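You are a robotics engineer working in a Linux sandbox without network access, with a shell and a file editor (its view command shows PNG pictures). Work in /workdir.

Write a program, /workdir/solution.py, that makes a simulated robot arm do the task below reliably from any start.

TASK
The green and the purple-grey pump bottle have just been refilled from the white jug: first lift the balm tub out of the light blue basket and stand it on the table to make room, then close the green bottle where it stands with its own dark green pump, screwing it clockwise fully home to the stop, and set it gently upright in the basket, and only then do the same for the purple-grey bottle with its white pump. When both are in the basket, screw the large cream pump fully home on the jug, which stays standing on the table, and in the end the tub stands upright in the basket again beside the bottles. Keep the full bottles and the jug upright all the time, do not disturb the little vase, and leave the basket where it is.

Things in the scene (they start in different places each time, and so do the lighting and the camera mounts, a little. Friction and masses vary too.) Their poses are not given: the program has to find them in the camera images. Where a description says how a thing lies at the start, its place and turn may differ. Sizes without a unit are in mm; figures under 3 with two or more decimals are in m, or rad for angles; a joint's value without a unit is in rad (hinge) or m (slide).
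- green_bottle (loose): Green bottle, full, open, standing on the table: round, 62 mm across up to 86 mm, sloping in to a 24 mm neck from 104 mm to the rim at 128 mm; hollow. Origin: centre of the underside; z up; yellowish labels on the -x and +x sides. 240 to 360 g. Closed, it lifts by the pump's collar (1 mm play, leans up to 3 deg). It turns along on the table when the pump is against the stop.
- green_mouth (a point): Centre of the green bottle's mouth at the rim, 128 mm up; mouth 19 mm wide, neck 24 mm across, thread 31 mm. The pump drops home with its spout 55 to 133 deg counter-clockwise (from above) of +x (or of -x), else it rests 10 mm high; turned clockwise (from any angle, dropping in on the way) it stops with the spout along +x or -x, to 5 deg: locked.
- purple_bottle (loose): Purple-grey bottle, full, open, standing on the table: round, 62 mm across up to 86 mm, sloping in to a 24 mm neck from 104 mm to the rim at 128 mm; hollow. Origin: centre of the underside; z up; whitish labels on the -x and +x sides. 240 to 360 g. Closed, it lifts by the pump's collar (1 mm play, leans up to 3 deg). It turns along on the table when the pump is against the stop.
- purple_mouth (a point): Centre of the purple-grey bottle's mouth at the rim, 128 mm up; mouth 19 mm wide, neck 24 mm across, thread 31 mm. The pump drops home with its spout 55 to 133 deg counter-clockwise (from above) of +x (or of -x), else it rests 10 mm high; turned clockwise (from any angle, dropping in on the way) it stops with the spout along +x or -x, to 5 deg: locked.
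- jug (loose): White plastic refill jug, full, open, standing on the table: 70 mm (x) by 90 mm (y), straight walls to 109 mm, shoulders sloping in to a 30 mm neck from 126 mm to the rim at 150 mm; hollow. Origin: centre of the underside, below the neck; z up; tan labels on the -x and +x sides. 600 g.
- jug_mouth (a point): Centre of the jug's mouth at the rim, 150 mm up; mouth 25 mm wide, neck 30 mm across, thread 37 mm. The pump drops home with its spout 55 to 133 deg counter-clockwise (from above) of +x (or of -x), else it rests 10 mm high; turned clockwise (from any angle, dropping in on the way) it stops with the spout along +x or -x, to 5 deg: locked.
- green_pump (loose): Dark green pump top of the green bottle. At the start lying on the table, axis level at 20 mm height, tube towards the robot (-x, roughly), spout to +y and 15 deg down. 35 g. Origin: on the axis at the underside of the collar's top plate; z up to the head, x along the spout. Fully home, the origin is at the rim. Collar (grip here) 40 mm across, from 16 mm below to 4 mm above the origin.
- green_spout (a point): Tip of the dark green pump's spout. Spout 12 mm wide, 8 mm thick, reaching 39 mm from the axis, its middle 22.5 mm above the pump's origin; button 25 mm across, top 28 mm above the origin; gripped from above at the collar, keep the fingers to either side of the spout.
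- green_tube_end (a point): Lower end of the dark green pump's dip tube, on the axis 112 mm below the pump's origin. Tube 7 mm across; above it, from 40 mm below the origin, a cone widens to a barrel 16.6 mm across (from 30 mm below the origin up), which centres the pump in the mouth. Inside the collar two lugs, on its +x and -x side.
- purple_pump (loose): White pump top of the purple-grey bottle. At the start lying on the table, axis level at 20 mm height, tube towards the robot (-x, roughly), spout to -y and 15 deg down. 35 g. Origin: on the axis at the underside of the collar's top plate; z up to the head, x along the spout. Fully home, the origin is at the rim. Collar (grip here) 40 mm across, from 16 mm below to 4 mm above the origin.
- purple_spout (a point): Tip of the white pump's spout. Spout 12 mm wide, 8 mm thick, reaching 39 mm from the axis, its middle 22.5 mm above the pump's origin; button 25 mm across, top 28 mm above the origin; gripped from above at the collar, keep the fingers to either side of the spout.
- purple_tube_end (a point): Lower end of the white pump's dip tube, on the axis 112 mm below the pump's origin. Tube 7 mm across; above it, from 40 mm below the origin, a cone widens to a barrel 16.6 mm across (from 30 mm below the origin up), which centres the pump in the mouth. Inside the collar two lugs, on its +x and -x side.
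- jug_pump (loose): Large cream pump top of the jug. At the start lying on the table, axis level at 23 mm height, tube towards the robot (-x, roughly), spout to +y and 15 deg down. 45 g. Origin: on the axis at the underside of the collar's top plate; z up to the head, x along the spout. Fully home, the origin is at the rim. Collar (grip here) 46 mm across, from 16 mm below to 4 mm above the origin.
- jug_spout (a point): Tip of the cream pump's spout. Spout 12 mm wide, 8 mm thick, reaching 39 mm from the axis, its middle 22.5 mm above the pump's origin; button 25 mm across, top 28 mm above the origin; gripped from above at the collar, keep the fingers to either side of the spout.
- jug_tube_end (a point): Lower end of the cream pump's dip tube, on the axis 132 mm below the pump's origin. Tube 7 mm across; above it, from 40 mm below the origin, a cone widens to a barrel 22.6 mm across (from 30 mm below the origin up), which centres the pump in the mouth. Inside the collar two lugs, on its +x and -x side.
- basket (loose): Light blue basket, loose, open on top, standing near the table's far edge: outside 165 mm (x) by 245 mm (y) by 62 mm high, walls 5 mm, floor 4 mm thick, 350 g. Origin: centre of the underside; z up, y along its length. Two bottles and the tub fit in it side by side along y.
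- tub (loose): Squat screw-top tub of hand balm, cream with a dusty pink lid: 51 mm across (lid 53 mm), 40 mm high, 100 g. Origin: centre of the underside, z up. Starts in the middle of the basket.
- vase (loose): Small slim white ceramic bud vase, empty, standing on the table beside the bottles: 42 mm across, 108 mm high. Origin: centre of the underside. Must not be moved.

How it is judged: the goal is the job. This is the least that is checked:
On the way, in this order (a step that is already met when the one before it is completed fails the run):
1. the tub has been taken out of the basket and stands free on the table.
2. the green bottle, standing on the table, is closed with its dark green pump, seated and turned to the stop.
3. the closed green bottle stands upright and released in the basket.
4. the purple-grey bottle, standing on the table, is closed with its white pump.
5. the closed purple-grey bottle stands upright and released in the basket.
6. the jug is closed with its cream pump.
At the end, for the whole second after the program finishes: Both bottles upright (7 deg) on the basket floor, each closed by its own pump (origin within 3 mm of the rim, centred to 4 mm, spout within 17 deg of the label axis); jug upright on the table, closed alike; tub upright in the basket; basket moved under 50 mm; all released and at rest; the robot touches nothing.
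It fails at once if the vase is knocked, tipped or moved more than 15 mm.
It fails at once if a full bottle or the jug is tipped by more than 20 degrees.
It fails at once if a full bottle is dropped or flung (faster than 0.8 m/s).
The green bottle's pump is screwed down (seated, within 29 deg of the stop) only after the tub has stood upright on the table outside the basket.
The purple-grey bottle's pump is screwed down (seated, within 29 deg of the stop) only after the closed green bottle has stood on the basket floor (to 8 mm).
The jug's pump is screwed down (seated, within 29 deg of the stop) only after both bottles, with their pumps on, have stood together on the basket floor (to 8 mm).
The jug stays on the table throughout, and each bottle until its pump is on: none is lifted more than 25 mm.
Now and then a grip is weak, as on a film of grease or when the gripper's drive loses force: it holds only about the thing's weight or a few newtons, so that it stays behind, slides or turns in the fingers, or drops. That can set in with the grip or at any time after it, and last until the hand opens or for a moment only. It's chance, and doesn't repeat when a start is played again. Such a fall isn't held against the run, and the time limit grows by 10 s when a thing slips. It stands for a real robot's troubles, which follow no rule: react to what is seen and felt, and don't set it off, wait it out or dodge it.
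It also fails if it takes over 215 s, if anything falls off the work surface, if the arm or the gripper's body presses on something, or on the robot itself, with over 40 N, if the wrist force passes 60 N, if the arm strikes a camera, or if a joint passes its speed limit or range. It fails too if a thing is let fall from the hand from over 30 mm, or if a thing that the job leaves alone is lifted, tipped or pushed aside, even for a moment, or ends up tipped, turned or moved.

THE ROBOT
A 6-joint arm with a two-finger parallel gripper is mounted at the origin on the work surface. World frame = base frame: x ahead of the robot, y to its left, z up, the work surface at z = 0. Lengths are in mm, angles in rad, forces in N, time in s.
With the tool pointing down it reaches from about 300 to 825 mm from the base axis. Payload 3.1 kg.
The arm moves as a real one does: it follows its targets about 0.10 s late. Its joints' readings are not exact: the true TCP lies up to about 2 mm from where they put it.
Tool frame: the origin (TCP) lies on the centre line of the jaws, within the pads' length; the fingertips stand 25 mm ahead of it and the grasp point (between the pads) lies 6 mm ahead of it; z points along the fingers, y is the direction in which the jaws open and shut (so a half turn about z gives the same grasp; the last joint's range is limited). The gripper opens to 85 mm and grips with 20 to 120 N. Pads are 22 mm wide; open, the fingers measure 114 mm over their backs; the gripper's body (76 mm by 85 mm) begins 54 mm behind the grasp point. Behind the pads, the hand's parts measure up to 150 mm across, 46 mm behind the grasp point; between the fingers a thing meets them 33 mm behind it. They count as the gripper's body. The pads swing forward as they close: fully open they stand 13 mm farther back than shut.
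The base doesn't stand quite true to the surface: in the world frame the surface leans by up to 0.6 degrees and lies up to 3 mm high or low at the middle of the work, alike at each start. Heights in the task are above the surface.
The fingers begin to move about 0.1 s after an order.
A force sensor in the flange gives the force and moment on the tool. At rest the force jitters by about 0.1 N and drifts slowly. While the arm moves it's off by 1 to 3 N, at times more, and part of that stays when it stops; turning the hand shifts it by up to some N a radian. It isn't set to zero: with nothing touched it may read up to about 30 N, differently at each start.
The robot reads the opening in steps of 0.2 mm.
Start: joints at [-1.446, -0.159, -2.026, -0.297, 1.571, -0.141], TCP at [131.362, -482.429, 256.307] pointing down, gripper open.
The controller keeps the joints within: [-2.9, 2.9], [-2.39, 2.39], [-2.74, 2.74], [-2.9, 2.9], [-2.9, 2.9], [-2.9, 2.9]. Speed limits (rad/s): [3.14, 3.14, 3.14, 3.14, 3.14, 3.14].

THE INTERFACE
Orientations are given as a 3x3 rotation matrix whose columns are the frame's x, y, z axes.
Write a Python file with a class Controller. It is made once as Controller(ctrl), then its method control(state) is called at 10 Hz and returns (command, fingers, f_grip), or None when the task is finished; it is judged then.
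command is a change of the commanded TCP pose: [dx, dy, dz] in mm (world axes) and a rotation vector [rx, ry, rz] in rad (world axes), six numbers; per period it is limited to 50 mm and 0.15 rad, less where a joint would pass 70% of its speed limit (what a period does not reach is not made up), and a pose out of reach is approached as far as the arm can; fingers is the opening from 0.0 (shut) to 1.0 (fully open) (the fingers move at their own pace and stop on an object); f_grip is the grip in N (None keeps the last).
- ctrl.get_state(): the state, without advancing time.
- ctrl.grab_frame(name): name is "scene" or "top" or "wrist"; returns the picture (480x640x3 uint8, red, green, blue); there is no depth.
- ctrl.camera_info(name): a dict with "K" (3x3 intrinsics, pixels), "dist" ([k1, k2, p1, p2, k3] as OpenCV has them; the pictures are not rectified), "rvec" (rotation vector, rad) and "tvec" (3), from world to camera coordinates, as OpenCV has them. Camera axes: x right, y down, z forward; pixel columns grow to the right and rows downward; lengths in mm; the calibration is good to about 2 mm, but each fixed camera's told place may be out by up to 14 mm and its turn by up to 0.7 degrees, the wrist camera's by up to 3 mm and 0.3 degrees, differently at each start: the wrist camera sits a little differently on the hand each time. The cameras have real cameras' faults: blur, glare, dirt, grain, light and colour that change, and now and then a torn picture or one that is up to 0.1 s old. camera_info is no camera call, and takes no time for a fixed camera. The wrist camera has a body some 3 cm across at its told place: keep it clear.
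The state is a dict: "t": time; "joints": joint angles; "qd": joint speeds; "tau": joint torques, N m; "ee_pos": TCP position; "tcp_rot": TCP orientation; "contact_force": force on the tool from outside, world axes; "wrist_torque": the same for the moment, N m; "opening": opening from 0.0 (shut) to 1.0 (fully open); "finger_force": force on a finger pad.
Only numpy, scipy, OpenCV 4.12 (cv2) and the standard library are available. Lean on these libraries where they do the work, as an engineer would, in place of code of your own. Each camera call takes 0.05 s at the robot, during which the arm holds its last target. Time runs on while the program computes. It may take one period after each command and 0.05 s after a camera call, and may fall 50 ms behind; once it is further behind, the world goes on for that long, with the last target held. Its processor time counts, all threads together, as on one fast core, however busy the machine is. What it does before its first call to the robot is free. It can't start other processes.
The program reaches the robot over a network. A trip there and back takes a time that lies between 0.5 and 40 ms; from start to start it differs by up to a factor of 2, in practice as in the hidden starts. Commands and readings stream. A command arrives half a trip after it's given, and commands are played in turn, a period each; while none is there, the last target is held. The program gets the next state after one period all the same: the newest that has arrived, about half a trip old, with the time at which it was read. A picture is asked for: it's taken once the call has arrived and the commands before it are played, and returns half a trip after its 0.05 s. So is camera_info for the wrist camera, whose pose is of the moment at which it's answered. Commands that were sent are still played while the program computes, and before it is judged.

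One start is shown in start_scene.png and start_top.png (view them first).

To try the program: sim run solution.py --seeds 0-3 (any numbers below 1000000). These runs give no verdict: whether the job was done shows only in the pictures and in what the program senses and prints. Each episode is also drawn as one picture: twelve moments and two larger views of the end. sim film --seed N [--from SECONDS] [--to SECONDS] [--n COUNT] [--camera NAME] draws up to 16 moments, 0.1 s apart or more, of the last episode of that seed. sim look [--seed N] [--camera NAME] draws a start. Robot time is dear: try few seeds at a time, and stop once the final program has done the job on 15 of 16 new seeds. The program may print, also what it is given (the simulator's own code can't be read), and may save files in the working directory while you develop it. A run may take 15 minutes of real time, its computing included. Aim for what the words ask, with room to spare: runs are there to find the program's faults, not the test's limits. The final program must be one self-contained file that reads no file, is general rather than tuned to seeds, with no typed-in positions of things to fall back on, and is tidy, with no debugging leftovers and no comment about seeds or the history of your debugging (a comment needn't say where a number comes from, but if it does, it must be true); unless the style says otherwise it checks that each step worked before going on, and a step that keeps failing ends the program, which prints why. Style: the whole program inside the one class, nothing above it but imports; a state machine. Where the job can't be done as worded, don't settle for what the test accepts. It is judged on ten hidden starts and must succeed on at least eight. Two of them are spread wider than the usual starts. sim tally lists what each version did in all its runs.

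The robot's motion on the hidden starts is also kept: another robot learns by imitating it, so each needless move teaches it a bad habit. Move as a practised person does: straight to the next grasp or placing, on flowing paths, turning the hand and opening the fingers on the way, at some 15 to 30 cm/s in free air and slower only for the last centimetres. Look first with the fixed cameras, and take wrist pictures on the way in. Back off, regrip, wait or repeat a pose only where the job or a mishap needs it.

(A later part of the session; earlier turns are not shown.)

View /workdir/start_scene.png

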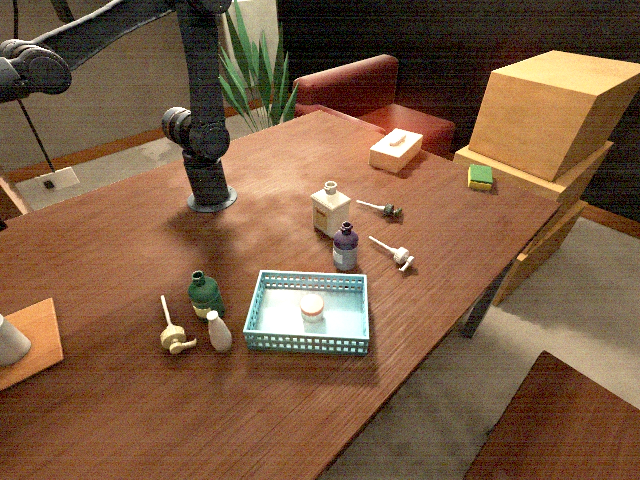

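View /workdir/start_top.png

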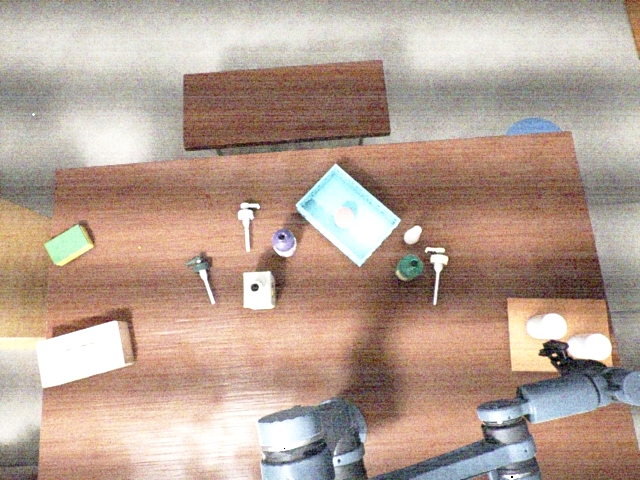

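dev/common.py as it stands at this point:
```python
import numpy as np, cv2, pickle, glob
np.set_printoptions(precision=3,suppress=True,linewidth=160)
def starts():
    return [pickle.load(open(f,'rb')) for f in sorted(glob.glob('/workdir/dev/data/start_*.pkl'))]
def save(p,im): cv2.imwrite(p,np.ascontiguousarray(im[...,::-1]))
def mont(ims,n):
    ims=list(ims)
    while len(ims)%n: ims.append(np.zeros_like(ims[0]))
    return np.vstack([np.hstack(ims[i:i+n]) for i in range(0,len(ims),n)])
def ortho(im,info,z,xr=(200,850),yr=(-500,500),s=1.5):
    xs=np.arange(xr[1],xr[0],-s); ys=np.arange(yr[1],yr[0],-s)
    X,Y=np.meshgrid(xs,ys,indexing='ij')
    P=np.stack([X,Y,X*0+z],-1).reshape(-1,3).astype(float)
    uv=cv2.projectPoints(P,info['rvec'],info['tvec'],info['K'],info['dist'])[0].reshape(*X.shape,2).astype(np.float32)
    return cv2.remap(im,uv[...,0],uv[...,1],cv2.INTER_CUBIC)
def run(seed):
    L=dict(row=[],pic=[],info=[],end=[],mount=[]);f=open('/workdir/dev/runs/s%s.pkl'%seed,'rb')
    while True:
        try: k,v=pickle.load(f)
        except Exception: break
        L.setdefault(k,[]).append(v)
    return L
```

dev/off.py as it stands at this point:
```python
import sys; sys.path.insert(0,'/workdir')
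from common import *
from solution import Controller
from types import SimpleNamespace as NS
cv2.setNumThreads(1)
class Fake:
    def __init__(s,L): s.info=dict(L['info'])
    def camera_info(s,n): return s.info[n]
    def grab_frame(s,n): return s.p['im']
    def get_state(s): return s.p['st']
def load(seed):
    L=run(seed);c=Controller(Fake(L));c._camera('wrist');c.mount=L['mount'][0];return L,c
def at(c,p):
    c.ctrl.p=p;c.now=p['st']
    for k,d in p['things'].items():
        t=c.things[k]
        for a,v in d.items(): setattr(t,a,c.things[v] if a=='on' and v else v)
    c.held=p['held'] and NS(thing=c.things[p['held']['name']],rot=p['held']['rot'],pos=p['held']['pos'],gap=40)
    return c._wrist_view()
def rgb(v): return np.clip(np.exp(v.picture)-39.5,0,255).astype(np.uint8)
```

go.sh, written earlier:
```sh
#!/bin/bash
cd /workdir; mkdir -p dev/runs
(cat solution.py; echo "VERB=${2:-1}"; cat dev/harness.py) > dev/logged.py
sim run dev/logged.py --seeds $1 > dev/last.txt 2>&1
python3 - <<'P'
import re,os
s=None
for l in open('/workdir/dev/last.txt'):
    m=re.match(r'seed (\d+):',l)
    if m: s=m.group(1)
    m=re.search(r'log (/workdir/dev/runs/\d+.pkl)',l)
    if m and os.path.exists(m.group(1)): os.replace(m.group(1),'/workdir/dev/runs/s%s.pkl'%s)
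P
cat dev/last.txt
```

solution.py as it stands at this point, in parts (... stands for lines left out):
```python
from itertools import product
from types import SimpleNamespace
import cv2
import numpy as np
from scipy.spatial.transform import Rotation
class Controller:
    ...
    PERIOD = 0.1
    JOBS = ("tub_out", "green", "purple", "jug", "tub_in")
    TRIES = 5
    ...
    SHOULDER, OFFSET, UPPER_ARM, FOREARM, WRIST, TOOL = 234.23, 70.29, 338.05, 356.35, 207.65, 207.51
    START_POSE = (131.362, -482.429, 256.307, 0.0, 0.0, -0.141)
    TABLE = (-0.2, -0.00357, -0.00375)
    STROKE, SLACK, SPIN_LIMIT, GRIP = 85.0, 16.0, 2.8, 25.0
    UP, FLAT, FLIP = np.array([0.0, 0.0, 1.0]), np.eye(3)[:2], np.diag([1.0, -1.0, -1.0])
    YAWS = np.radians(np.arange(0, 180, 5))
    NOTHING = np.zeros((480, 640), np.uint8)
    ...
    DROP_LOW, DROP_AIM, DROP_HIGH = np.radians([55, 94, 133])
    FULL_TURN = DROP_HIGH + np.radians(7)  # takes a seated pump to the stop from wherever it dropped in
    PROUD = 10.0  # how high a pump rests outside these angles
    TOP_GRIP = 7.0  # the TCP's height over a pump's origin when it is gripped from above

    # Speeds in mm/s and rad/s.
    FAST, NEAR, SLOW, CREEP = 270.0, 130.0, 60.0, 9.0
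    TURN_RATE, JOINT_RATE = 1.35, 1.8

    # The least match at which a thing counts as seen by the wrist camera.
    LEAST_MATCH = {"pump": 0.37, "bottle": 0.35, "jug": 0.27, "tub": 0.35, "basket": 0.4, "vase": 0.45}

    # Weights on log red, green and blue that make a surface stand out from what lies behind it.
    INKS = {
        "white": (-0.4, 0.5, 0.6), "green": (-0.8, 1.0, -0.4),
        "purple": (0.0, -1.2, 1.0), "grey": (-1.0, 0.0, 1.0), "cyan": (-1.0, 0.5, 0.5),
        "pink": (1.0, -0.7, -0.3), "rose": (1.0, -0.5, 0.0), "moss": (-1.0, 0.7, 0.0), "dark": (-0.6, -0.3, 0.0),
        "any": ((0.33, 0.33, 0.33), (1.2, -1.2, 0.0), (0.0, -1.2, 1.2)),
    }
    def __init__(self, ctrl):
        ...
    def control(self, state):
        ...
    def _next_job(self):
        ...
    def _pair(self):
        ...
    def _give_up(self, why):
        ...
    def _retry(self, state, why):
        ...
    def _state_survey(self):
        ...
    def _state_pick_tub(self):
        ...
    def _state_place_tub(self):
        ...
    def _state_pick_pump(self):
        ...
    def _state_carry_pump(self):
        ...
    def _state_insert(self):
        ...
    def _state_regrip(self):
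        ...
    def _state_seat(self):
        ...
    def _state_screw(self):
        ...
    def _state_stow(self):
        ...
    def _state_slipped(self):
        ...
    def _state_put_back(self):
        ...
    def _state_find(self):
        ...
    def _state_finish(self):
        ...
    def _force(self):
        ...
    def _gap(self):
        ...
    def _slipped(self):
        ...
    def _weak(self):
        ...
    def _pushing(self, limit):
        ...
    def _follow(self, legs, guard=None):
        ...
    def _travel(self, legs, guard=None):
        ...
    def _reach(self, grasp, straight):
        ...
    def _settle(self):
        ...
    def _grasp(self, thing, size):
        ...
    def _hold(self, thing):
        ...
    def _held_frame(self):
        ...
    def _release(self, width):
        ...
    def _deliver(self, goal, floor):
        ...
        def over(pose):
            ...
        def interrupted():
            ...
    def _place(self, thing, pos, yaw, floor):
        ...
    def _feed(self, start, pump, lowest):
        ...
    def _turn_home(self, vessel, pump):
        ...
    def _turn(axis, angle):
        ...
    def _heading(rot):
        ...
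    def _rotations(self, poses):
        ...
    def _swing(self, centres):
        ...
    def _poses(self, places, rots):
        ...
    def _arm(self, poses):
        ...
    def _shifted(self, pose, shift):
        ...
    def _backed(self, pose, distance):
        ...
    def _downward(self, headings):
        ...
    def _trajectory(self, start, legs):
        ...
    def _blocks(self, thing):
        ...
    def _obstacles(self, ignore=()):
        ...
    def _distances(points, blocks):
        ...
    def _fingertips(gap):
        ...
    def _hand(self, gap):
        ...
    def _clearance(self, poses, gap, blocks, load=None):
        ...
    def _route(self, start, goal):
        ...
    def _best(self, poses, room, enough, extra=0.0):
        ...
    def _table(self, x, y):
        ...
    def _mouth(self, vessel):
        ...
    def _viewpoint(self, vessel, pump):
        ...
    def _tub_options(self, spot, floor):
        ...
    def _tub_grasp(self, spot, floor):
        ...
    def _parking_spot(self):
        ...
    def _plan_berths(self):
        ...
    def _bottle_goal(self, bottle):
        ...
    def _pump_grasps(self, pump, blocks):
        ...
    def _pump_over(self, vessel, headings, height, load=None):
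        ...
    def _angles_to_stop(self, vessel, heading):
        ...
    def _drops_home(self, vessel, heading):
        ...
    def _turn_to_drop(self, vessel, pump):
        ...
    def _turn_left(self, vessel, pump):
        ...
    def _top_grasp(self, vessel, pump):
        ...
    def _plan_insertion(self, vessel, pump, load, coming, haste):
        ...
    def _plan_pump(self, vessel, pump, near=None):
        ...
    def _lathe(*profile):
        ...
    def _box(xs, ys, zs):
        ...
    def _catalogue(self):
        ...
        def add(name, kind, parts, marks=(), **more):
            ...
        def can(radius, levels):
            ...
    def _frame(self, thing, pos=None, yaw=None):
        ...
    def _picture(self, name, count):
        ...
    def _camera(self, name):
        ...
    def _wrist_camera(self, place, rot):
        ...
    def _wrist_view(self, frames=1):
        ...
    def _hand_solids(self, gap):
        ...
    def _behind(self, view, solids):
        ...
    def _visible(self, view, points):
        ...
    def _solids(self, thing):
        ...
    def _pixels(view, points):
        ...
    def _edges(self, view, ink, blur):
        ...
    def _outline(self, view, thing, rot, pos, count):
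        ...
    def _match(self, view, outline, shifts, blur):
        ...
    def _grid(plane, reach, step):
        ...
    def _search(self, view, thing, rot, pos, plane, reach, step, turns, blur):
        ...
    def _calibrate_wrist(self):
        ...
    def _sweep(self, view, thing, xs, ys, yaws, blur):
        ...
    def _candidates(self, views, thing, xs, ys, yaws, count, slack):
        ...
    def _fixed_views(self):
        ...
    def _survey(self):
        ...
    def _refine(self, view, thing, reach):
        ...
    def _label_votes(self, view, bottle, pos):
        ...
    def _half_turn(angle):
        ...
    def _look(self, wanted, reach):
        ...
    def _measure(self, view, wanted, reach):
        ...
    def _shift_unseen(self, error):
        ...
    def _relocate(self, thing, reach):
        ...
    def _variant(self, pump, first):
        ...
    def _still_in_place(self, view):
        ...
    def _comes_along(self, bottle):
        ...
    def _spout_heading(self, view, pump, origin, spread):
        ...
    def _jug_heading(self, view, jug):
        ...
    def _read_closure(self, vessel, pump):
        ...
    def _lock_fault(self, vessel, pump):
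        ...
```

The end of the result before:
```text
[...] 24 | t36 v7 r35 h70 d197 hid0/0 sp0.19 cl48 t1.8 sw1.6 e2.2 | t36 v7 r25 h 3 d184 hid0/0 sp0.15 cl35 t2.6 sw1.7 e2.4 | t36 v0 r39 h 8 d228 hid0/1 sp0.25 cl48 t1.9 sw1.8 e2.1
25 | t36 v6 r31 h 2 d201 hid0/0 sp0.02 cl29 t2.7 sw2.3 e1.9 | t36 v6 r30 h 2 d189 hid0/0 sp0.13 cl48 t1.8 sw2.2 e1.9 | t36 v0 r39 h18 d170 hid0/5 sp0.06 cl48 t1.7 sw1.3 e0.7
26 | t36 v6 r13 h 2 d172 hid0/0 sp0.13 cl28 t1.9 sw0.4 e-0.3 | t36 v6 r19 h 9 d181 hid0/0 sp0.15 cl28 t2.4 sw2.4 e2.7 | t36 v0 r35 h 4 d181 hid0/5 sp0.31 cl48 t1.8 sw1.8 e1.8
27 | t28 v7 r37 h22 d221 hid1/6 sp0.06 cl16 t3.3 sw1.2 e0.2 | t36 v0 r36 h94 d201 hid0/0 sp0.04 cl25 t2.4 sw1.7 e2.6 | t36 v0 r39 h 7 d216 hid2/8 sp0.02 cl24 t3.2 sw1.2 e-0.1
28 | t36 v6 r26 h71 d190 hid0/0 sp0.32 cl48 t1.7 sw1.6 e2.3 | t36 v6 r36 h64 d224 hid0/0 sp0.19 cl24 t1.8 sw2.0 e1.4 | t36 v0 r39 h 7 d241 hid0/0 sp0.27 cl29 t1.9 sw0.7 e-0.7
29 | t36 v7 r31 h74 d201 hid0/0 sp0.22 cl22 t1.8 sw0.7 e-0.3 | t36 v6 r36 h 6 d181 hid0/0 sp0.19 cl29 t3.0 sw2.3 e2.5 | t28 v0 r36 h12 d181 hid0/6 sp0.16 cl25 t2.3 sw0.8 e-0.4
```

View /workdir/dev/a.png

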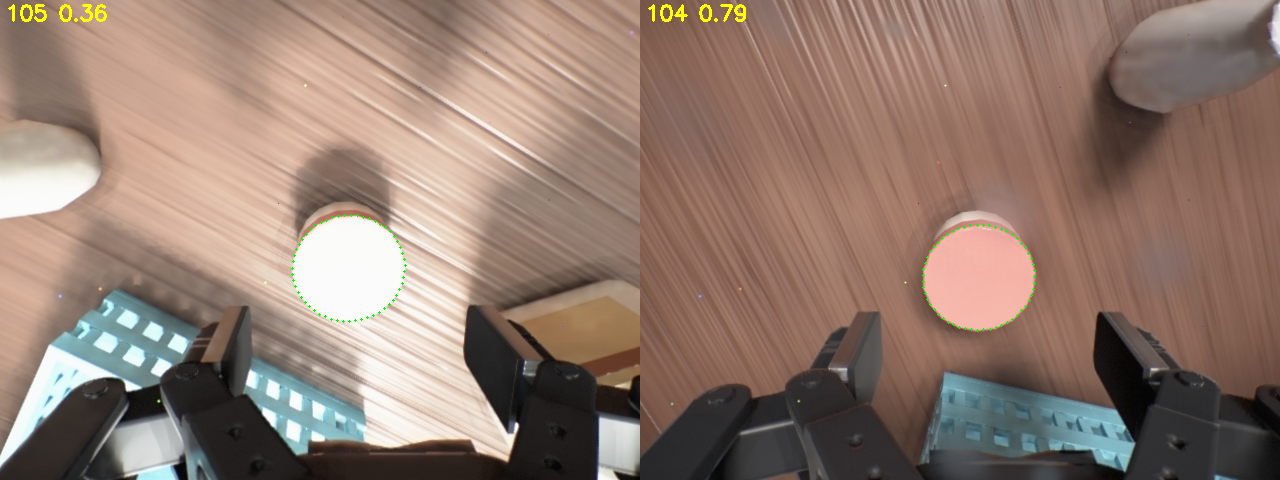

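```bash
cd /workdir; sed -i 's/"tub": 0.35, /"tub": 0.25, /' solution.py; time dev/go.sh 100,106-110 | grep -v "^    [0-9.]* \(survey\|pick_tub\|place_tub\|pick_pump\|carry_pump\|insert\|regrip\|screw\|stow\|finish\|done\)$"
```

```text
seed 100: ran (90.24 s, 1.88 s of it while the program computed)
  peaks (forces smoothed over 0.04 s; joint_speed as a share of its limit): {'wrist_N': 8.05, 'joint_speed': 0.5}
  printed:
    log /workdir/dev/runs/1799225136250417066.pkl
        plan tilt 28 head 348 room 39.0 cost 8.1
        plan tilt 28 head 348 room 39.0 cost 8.1
        hold True 0.34 0.34
        drops False [38. 33. 28.]
        feed 12.0
        closure True d=[0.8 0.8] proud 10->10 dyaw 4 angle [37. 32.] left 140
    27.5 seat
    31.4 s, seat: the green_pump needs a fresh grip; going on with regrip
        closure True d=[ 0.  -2.2] proud 0->0 dyaw -4 angle [95. 90.] left 140
        lock None dyaw -4 angle [-4.] lead 0.0
        along True [0.64 0.46]
        plan tilt 36 head 0 room 36.0 cost 2.4
        plan tilt 36 head 0 room 36.0 cost 2.5
        hold True 0.45 0.45
        drops True [100.  95.  90.]
        feed 2.0
        closure True d=[-1.5 -1.5] proud 0->0 dyaw -0 angle [95.] left 140
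        lock None dyaw -0 angle [ 0. -5.] lead 0.0
        along True [0.64 0.39]
        plan tilt 36 head 36 room 11.0 cost 2.9
        plan tilt 36 head 36 room 11.0 cost 2.9
        hold True 0.42 0.42
        drops True [92.]
        feed 2.0
        closure True d=[0.8 0.8] proud 0->0 dyaw -0 angle [92.] left 102
        lock None dyaw -0 angle [-2.] lead 0.0
        84.1 WEAK True 18.4
        87.0 WEAK False 18.6
    Done at 88.6 s
    END 88.6 jobs left []
seed 106: ran (91.32 s, 1.53 s of it while the program computed)
  peaks (forces smoothed over 0.04 s; joint_speed as a share of its limit): {'wrist_N': 8.51, 'joint_speed': 0.55}
  printed:
    log /workdir/dev/runs/1799225136392281039.pkl
        7.3 WEAK True 14.5
    7.3 slipped
        7.5 WEAK False 52.1
    7.8 s, slipped: the tub slipped in the fingers; going on with put_back
    7.8 put_back
        plan tilt 36 head 6 room 17.0 cost 3.1
        plan tilt 36 head 6 room 17.0 cost 3.2
        hold True 0.44 0.43
        drops True [81. 76.]
        feed 2.0
        closure True d=[-1.5  1.5] proud 0->0 dyaw -0 angle [81. 76.] left 140
        lock None dyaw -0 angle [1.] lead 0.0
        along True [0.65 0.45]
        plan tilt 28 head 318 room 10.0 cost 6.9
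        plan tilt 28 head 318 room 10.0 cost 7.0
        hold True 0.52 0.52
        drops True [108. 103.]
        feed 2.0
        closure True d=[-0.8 -0.8] proud 0->0 dyaw 0 angle [108.] left 140
        lock None dyaw 0 angle [-2.] lead 0.0
        along True [0.79 0.44]
        plan tilt 36 head 156 room 39.0 cost 1.7
        plan tilt 36 head 156 room 39.0 cost 1.7
        hold True 0.43 0.43
        drops True [93.]
        feed 2.0
        closure True d=[-0.8 -1.5] proud 0->0 dyaw 0 angle [93.] left 103
        lock None dyaw -0 angle [-3.] lead 0.0
    Done at 89.7 s
    END 89.7 jobs left []
seed 107: ran (85.39 s, 1.8 s of it while the program computed)
  peaks (forces smoothed over 0.04 s; joint_speed as a share of its limit): {'wrist_N': 7.49, 'joint_speed': 0.5}
  printed:
    log /workdir/dev/runs/1799225137035002459.pkl
        plan tilt 36 head 24 room 36.0 cost 2.3
        plan tilt 36 head 24 room 36.0 cost 2.3
        hold True 0.36 0.40
        drops True [99. 94.]
        feed 2.0
        closure True d=[-2.2  0.8] proud 0->0 dyaw -0 angle [94.] left 140
        lock None dyaw -0 angle [-1.] lead 0.0
        along True [0.63 0.33]
        plan tilt 36 head 222 room 36.0 cost 2.4
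        plan tilt 36 head 222 room 36.0 cost 2.5
        hold True 0.47 0.47
        drops True [92.]
        feed 2.0
        closure True d=[-1.5  3. ] proud 0->0 dyaw 0 angle [92.] left 140
        lock None dyaw -0 angle [-3.] lead 0.0
        along True [0.82 0.57]
        plan tilt 36 head 270 room 13.0 cost 5.9
        plan tilt 36 head 270 room 12.0 cost 5.9
        hold True 0.45 0.45
        drops True [107.]
        feed 2.0
        closure True d=[0.8 0. ] proud 0->0 dyaw 0 angle [106.] left 116
        lock None dyaw 0 angle [-2.] lead 0.0
    Done at 83.8 s
    END 83.8 jobs left []
seed 108: ran (81.85 s, 1.71 s of it while the program computed)
  peaks (forces smoothed over 0.04 s; joint_speed as a share of its limit): {'wrist_N': 7.86, 'joint_speed': 0.47}
  printed:
    log /workdir/dev/runs/1799225137038542749.pkl
        plan tilt 36 head 30 room 36.0 cost 2.0
        plan tilt 36 head 30 room 36.0 cost 2.2
        hold True 0.45 0.45
        drops True [100.  95.]
        feed 2.0
        closure True d=[-1.5  0. ] proud 0->0 dyaw -0 angle [95.] left 140
        lock None dyaw -0 angle [  0. 115.] lead 0.0
        along True [0.67 0.47]
        plan tilt 28 head 18 room 36.0 cost 5.2
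        plan tilt 28 head 18 room 36.0 cost 5.2
        hold True 0.46 0.46
        drops True [93.]
        feed 2.0
        closure True d=[-2.2 -0.8] proud 0->0 dyaw -0 angle [93.] left 140
        lock None dyaw 0 angle [-2. -7.] lead 0.0
        along True [0.54 0.27]
        plan tilt 36 head 138 room 39.0 cost 2.2
        plan tilt 36 head 138 room 39.0 cost 2.3
        hold True 0.45 0.45
        drops True [76.]
        feed 2.0
        closure True d=[-0.8 -1.5] proud 0->0 dyaw 0 angle [77.] left 87
        lock None dyaw -0 angle [-3.] lead 0.0
    Done at 80.2 s
    END 80.2 jobs left []
seed 109: ran (97.19 s, 1.25 s of it while the program computed)
  peaks (forces smoothed over 0.04 s; joint_speed as a share of its limit): {'wrist_N': 16.03, 'joint_speed': 0.54}
  printed:
    log /workdir/dev/runs/1799225479004475988.pkl
        7.2 WEAK True 15.3
    7.3 slipped
    7.8 s, slipped: the tub slipped in the fingers; going on with put_back
    7.8 put_back
        8.8 WEAK False 12.6
        plan tilt 36 head 108 room 22.0 cost 2.2
        plan tilt 36 head 108 room 22.0 cost 2.2
        hold True 0.44 0.44
        drops True [93.]
        feed 2.0
        closure True d=[ 0.  -0.8] proud 0->0 dyaw -4 angle [89.] left 140
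        31.6 WEAK True 14.1
        lock the green_pump slipped in the fingers dyaw 12 angle [87.] lead 8.8
        31.9 WEAK False 2.7
    32.3 s, screw: the green_pump slipped in the fingers; going on with regrip
        closure True d=[0.8 0.8] proud 0->0 dyaw 4 angle [91.] left 140
        lock None dyaw -0 angle [ 2. -3.] lead 0.0
        along True [0.67 0.39]
        plan tilt 28 head 198 room 39.0 cost 3.3
        plan tilt 28 head 198 room 39.0 cost 3.3
        45.0 WEAK True 19.7
    45.5 slipped
    46.0 s, slipped: the purple_pump slipped out of the fingers; going on with find
        46.0 WEAK False 0.0
    46.0 find
        fit purple_pump 0.38 d=[ 1.5 -1.5] -1.5
        fit purple_pump 0.41 d=[ 3.5 -0.5] -3.0
        fit purple_pump 0.22 d=[-5.  1.] -0.8
        fit purple_pump 0.23 d=[-10.5   0.5] -7.5
        fit purple_pump 0.30 d=[ 0.5 -1.5] 0.0
        fit purple_pump 0.25 d=[ 2.5 -1. ] -1.5
        plan tilt 28 head 198 room 39.0 cost 3.2
        plan tilt 28 head 198 room 39.0 cost 3.3
        hold True 0.50 0.51
        drops True [98. 93.]
        feed 2.0
        closure True d=[0.8 1.5] proud 0->0 dyaw 0 angle [93.] left 140
        lock None dyaw 4 angle [  2. 117.] lead 0.0
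        along True [0.76 0.5 ]
        plan tilt 36 head 30 room 39.0 cost 2.5
        plan tilt 36 head 30 room 39.0 cost 2.6
        hold True 0.46 0.46
        drops True [101.]
        feed 2.0
        closure True d=[0.  1.5] proud 0->0 dyaw -0 angle [101.] left 111
        lock None dyaw -0 angle [-2.] lead 0.0
    Done at 95.5 s
    END 95.5 jobs left []
seed 110: ran (104.48 s, 1.18 s of it while the program computed)
  peaks (forces smoothed over 0.04 s; joint_speed as a share of its limit): {'wrist_N': 16.03, 'joint_speed': 0.48}
  printed:
    log /workdir/dev/runs/1799225496440643132.pkl
        6.9 WEAK True 7.1
    6.9 slipped
    7.4 s, slipped: the tub slipped in the fingers; going on with put_back
    7.4 put_back
        8.2 WEAK False 6.3
        plan tilt 28 head 144 room 37.0 cost 7.8
        plan tilt 28 head 144 room 37.0 cost 7.9
        hold True 0.42 0.41
        drops False [174. 169.]
        feed 12.0
        closure False d=[-2.2 -0.8] proud 10->10 dyaw 0 angle [ -6. -11.] left 140
    29.4 seat
        lock the green_pump is not in line with the label dyaw -0 angle [19.] lead 0.9
    35.2 s, screw: the green_pump is not in line with the label; going on with regrip
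        closure True d=[-0.8  1.5] proud 0->0 dyaw -0 angle [19.] left 75
        lock None dyaw -0 angle [-1.] lead 0.0
        along True [0.63 0.44]
        plan tilt 36 head 312 room 16.0 cost 3.0
        plan tilt 36 head 312 room 17.0 cost 3.1
        hold True 0.56 0.56
        drops True [102.  97.  92.  87.]
        feed 2.0
        closure True d=[0.8 0. ] proud 0->0 dyaw -4 angle [98. 93.] left 140
    60.4 s, regrip: the hand came down on the purple_pump; going on with regrip
        closure False d=[ 3.  -2.2] proud 10->10 dyaw 0 angle [98. 93.] left 140
    63.7 seat
    67.1 s, seat: the purple_pump has not dropped in; going on with regrip
        closure True d=[3.8 3.8] proud 10->0 dyaw -12 angle [140. 135.] left 140
        lock None dyaw 4 angle [-1.] lead 0.0
        along True [0.48 0.28]
        plan tilt 36 head 312 room 39.0 cost 2.4
        plan tilt 36 head 312 room 39.0 cost 2.4
        hold True 0.44 0.44
        drops True [102.]
        feed 2.0
        closure True d=[0.8 0.8] proud 0->0 dyaw 0 angle [102.] left 112
        lock None dyaw -0 angle [-4.] lead 0.0
    Done at 102.9 s
    END 102.9 jobs left []
seed 100 drawn, picture: /workdir/pics/film_62_100.png
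seed 106 drawn, picture: /workdir/pics/film_62_106.png
seed 107 drawn, picture: /workdir/pics/film_62_107.png
seed 108 drawn, picture: /workdir/pics/film_62_108.png
seed 109 drawn, picture: /workdir/pics/film_62_109.png
seed 110 drawn, picture: /workdir/pics/film_62_110.png
6 run

real	14m11.611s
user	0m0.126s
sys	0m0.104s
```

```bash
cd /workdir/dev; python3 - <<'E'
from common import *
L=run(110)
for r in L['row']:
    if 56.5<r['st']['t']<59.5: print('%.1f'%r['st']['t'],r['state'],r['pose'].round(2),np.round(r['st']['ee_pos'],1),np.round(r['st']['contact_force'],1),round(r['st']['opening']*85,1))
T=[]
for p in L['pic']:
    if p['name']=='wrist' and p['state'] in('regrip','screw') and p['job']!='jug':
        im=p['im'][60:,80:560].copy();cv2.putText(im,'%s %.1f'%(p['state'],p['st']['t']),(5,20),0,.7,(255,255,0),2);T.append(im)
save('a.png',mont(T,4))
E
```

View /workdir/dev/a.png

```text
56.5 regrip [ 440.04 -118.59  159.97   -0.39    0.88   -1.08] [ 441.  -120.   160.9] [-7.6  4.5  0.2] 85.1
56.6 regrip [ 440.33 -118.45  159.96   -0.39    0.87   -1.09] [ 440.4 -119.5  160.1] [-8.   4.   0.4] 85.1
56.8 regrip [ 441.21 -118.02  159.92   -0.38    0.85   -1.13] [ 440.1 -119.2  159.7] [-8.4  3.9  0.6] 85.1
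56.9 regrip [ 442.96 -117.18  159.85   -0.36    0.81   -1.21] [ 439.9 -119.9  159.7] [-9.1  3.1  0.2] 76.3
57.0 regrip [ 445.26 -116.06  159.75   -0.33    0.75   -1.31] [ 440.  -119.2  158.7] [-8.8  3.4  1. ] 64.4
57.1 regrip [ 447.8  -114.83  159.64   -0.3     0.68   -1.42] [ 440.5 -117.3  157.2] [-8.5  4.6 -0.1] 64.0
57.2 regrip [ 450.28 -113.63  159.53   -0.27    0.62   -1.53] [ 442.7 -116.2  157. ] [-8.4  4.8  1.1] 64.0
57.3 regrip [ 452.71 -112.45  159.42   -0.25    0.55   -1.64] [ 445.2 -114.9  156.9] [-9.   4.7 -0.1] 64.0
57.4 regrip [ 455.09 -111.3   159.32   -0.22    0.49   -1.75] [ 447.5 -113.6  156.7] [-8.8  4.9 -0.6] 64.0
57.5 regrip [ 457.43 -110.17  159.22   -0.19    0.43   -1.85] [ 449.9 -112.6  156.6] [-10.1   4.3   0.5] 64.0
57.6 regrip [ 459.72 -109.06  159.12   -0.17    0.37   -1.95] [ 452.5 -111.7  157. ] [-9.9  3.3  2. ] 64.0
57.7 regrip [ 461.98 -107.97  159.02   -0.14    0.31   -2.05] [ 455.5 -111.1  158.1] [-9.9  3.5  4.9] 64.0
57.8 regrip [ 464.21 -106.89  158.92   -0.11    0.26   -2.15] [ 458.4 -110.3  159.2] [-10.2   3.1   5.8] 64.0
57.9 regrip [ 466.42 -105.82  158.83   -0.09    0.2    -2.25] [ 461.8 -108.2  160.4] [-10.5   2.5   8.5] 64.0
58.0 regrip [ 464.42 -107.5   170.54   -0.09    0.2    -2.25] [ 464.9 -107.5  162.1] [-10.    2.1  10.5] 64.0
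58.1 regrip [ 464.73 -107.33  170.17   -0.09    0.19   -2.26] [ 467.2 -105.9  164.1] [-8.5  3.5 10.1] 64.0
58.2 regrip [ 465.63 -106.82  169.04   -0.08    0.18   -2.29] [ 463.4 -105.4  166.5] [-11.9   4.8   0.1] 64.0
58.3 regrip [ 467.45 -105.81  166.81   -0.06    0.14   -2.36] [ 462.4 -106.   166.9] [-11.7   3.9  -2.4] 64.0
58.4 regrip [ 469.64 -104.58  163.99   -0.04    0.09   -2.43] [ 463.7 -107.9  168.6] [-11.9   3.9  -1.2] 64.0
58.5 regrip [ 471.39 -103.58  161.33   -0.03    0.06   -2.49] [ 465.4 -107.   166.9] [-11.8   3.9  -1.1] 64.0
58.6 regrip [ 471.84 -103.26  159.6    -0.02    0.06   -2.5 ] [ 467.5 -105.8  164.4] [-12.4   3.2  -1.5] 64.0
58.7 regrip [ 470.89 -103.67  158.85   -0.04    0.08   -2.45] [ 469.4 -104.4  161.9] [-12.2   3.3  -1.8] 64.0
58.8 regrip [ 469.06 -104.54  158.71   -0.06    0.13   -2.36] [ 470.4 -101.6  159.8] [-12.6   2.8  -2. ] 64.0
58.9 regrip [ 466.88 -105.59  158.81   -0.08    0.19   -2.27] [473.8 -98.7 161.8] [-9.7  6.2 -0. ] 64.0
59.0 regrip [ 464.69 -106.66  158.9    -0.11    0.24   -2.17] [ 470.9 -100.6  158.6] [-12.5   3.9  -2.3] 64.0
59.1 regrip [ 462.46 -107.74  159.     -0.13    0.3    -2.07] [ 469.  -101.7  158.6] [-10.8   4.1  -1.4] 64.0
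59.2 regrip [ 460.21 -108.83  159.1    -0.16    0.36   -1.97] [ 466.9 -102.9  158.6] [-10.7   4.8  -1.8] 64.0
59.3 regrip [ 457.92 -109.93  159.2    -0.19    0.42   -1.87] [ 464.7 -104.   158.7] [-10.5   4.6  -2.3] 64.0
59.4 regrip [ 455.59 -111.06  159.3    -0.21    0.48   -1.77] [ 462.5 -105.3  159. ] [-10.2   5.4  -2.3] 64.0
```

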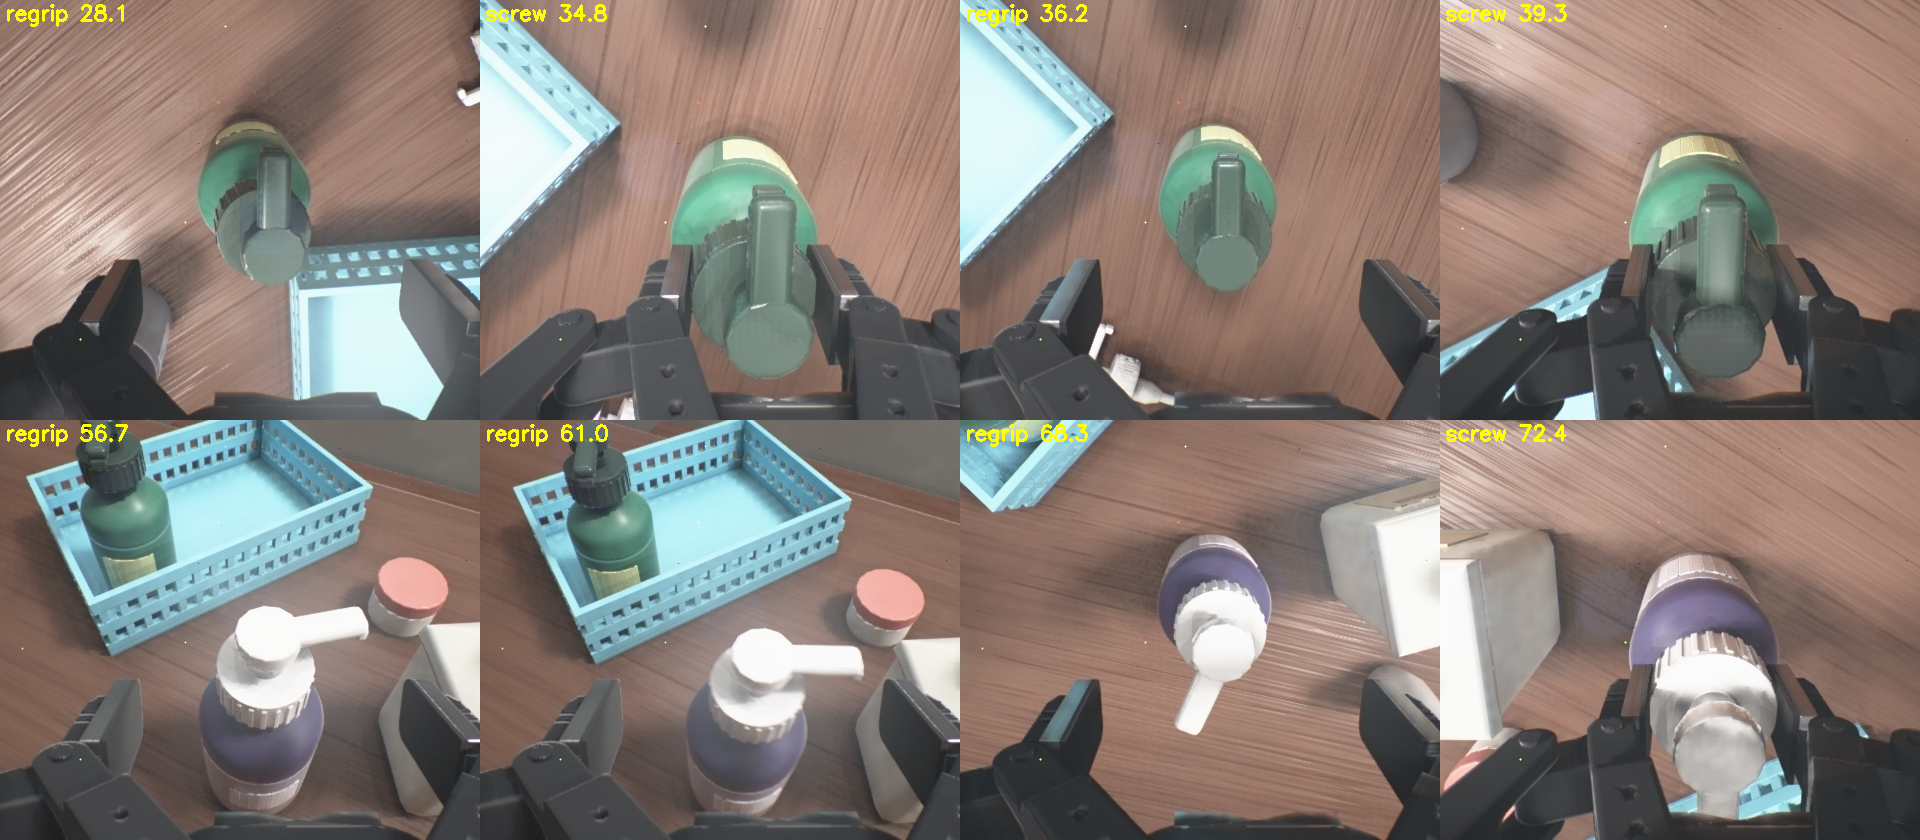

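```bash
cd /workdir/dev; python3 - <<'E'
from off import *
L,c=load(110)
R=[r for r in L['row'] if 54.8<r['st']['t']<56.7]
for r in R: print('%.1f'%r['st']['t'],r['state'],r['pose'].round(2),c._arm(r['pose'][None])[3].round(3))
p=[p for p in L['pic'] if 56<p['st']['t']<57][0];at(c,p)
c.pose=[r for r in L['row'] if r['state']=='insert' and r['job']=='purple'][-1]['pose'];c.state='regrip'
v,pu=c.things['purple'],c.things['purple_pump']
g=c._shifted(c._top_grasp(v,pu),c.UP*50);b=c._backed(c.pose,40);print(g,c._arm(np.array([g,b]))[3])
way=c._route(b,g);print(way);path=c._trajectory(b,way);print(np.c_[path,c._arm(path)[1],c._arm(path)[3],c._clearance(path,85,c._obstacles())])
print({k:t.pos for k,t in c.things.items()})
E
```

```text
54.9 insert [ 464.22 -106.27  134.97   -0.47    0.85   -0.97] [0.019]
55.0 insert [ 464.22 -106.27  133.87   -0.47    0.85   -0.97] [0.02]
55.0 insert [ 464.22 -106.27  132.29   -0.47    0.85   -0.97] [0.022]
55.1 insert [ 464.22 -106.27  130.29   -0.47    0.85   -0.97] [0.024]
55.2 insert [ 464.22 -106.27  129.4    -0.47    0.85   -0.97] [0.026]
55.4 insert [ 464.22 -106.27  129.4    -0.47    0.85   -0.97] [0.026]
55.5 insert [ 464.22 -106.27  129.4    -0.47    0.85   -0.97] [0.026]
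55.5 insert [ 464.22 -106.27  129.4    -0.47    0.85   -0.97] [0.026]
55.6 insert [ 464.22 -106.27  129.4    -0.47    0.85   -0.97] [0.026]
55.8 insert [ 464.22 -106.27  129.4    -0.47    0.85   -0.97] [0.026]
55.9 regrip [ 463.18 -106.8   130.25   -0.47    0.85   -0.98] [0.021]
56.0 regrip [ 460.06 -108.39  132.79   -0.46    0.86   -0.99] [0.008]
56.0 regrip [ 453.81 -111.57  137.89   -0.44    0.86   -1.02] [-0.017]
56.1 regrip [ 446.44 -115.33  146.54   -0.41    0.87   -1.05] [-0.048]
56.2 regrip [ 440.04 -118.59  159.97   -0.39    0.88   -1.08] [-0.077]
56.4 regrip [ 440.04 -118.59  159.97   -0.39    0.88   -1.08] [-0.077]
56.5 regrip [ 440.04 -118.59  159.97   -0.39    0.88   -1.08] [-0.077]
56.5 regrip [ 440.04 -118.59  159.97   -0.39    0.88   -1.08] [-0.077]
56.6 regrip [ 440.33 -118.45  159.96   -0.39    0.87   -1.09] [-0.076]
[ 473.435 -102.059  183.493    0.       0.      -2.662] [ 0.138 -0.086]
[(array([ 435.39 , -120.959,  260.   ,   -0.377,    0.886,   -1.098]), 270.0), (array([ 473.435, -102.059,  183.493,    0.   ,    0.   ,   -2.662]), 270.0), (array([ 473.435, -102.059,  183.493,    0.   ,    0.   ,   -2.662]), 270.0)]
[[  435.39   -120.959   155.773    -0.377     0.886    -1.098    -0.808     0.319    -2.707    -1.832     2.457    -1.098    -0.087 -1000.   ]
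 [  435.39   -120.959   164.429    -0.377     0.886    -1.098    -0.808     0.258    -2.712    -1.777     2.457    -1.098    -0.092 -1000.   ]
 [  435.39   -120.959   181.863    -0.377     0.886    -1.098    -0.808     0.137    -2.718    -1.661     2.457    -1.098    -0.098 -1000.   ]
 [  435.39   -120.959   205.346    -0.377     0.886    -1.098    -0.808    -0.021    -2.715    -1.501     2.457    -1.098    -0.095 -1000.   ]
 [  435.695  -120.808   228.531    -0.374     0.879    -1.111    -0.805    -0.171    -2.699    -1.332     2.45     -1.111    -0.079 -1000.   ]
 [  436.616  -120.35    244.819    -0.365     0.858    -1.149    -0.795    -0.276    -2.673    -1.191     2.429    -1.149    -0.053 -1000.   ]
 [  438.46   -119.434   250.462    -0.347     0.815    -1.224    -0.775    -0.332    -2.642    -1.086     2.386    -1.224    -0.022 -1000.   ]
 [  440.914  -118.215   248.771    -0.322     0.758    -1.325    -0.747    -0.353    -2.609    -1.007     2.329    -1.325     0.011    66.251]
 [  443.644  -116.859   243.401    -0.295     0.694    -1.438    -0.716    -0.354    -2.575    -0.945     2.265    -1.438     0.045    75.59 ]
 [  446.329  -115.525   238.003    -0.269     0.632    -1.548    -0.685    -0.349    -2.541    -0.89      2.202    -1.548     0.079    72.52 ]
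 [  448.959  -114.218   232.714    -0.243     0.57     -1.656    -0.654    -0.338    -2.507    -0.841     2.141    -1.656     0.113    67.128]
 [  451.538  -112.937   227.528    -0.217     0.51     -1.762    -0.623    -0.323    -2.473    -0.797     2.081    -1.762     0.147    62.362]
 [  454.074  -111.677   222.428    -0.192     0.451    -1.866    -0.592    -0.305    -2.44     -0.756     2.022    -1.866     0.18     58.124]
 [  456.567  -110.439   217.413    -0.167     0.393    -1.969    -0.562    -0.285    -2.407    -0.719     1.964    -1.969     0.213    54.318]
 [  459.027  -109.217   212.467    -0.143     0.336    -2.07     -0.532    -0.262    -2.375    -0.685     1.906    -2.07      0.245    50.837]
 [  461.452  -108.012   207.59     -0.119     0.279    -2.169    -0.502    -0.239    -2.344    -0.654     1.85     -2.169     0.276    47.596]
 [  463.851  -106.82    202.766    -0.095     0.223    -2.268    -0.473    -0.214    -2.315    -0.625     1.794    -2.268     0.305    44.509]
 [  466.222  -105.642   197.998    -0.071     0.168    -2.365    -0.444    -0.189    -2.286    -0.598     1.739    -2.365     0.334    41.523]
 [  468.573  -104.474   193.271    -0.048     0.113    -2.462    -0.416    -0.163    -2.259    -0.573     1.684    -2.462     0.338    38.592]
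 [  470.67   -103.432   189.052    -0.027     0.064    -2.548    -0.391    -0.139    -2.235    -0.552     1.635    -2.548     0.252    35.994]
 [  472.267  -102.639   185.842    -0.012     0.027    -2.614    -0.372    -0.121    -2.218    -0.538     1.598    -2.614     0.186    33.938]
 [  473.108  -102.221   184.149    -0.003     0.008    -2.648    -0.362    -0.112    -2.209    -0.53      1.578    -2.648     0.152    32.96 ]
 [  473.412  -102.07    183.539    -0.        0.001    -2.661    -0.358    -0.108    -2.206    -0.527     1.571    -2.661     0.139    32.641]
 [  473.435  -102.059   183.493     0.        0.       -2.662    -0.358    -0.108    -2.206    -0.527     1.571    -2.662     0.138    32.618]]
{'basket': array([643.912,  39.036]), 'tub': array([ 640.13 , -155.069]), 'green': array([567.215,  50.367]), 'purple': array([ 473.435, -102.059]), 'jug': array([ 535.919, -215.252]), 'green_pump': array([567.215,  50.367]), 'jug_pump': array([486.125, 329.753]), 'purple_pump': array([ 473.435, -102.059]), 'vase': array([ 429.641, -252.328])}
```

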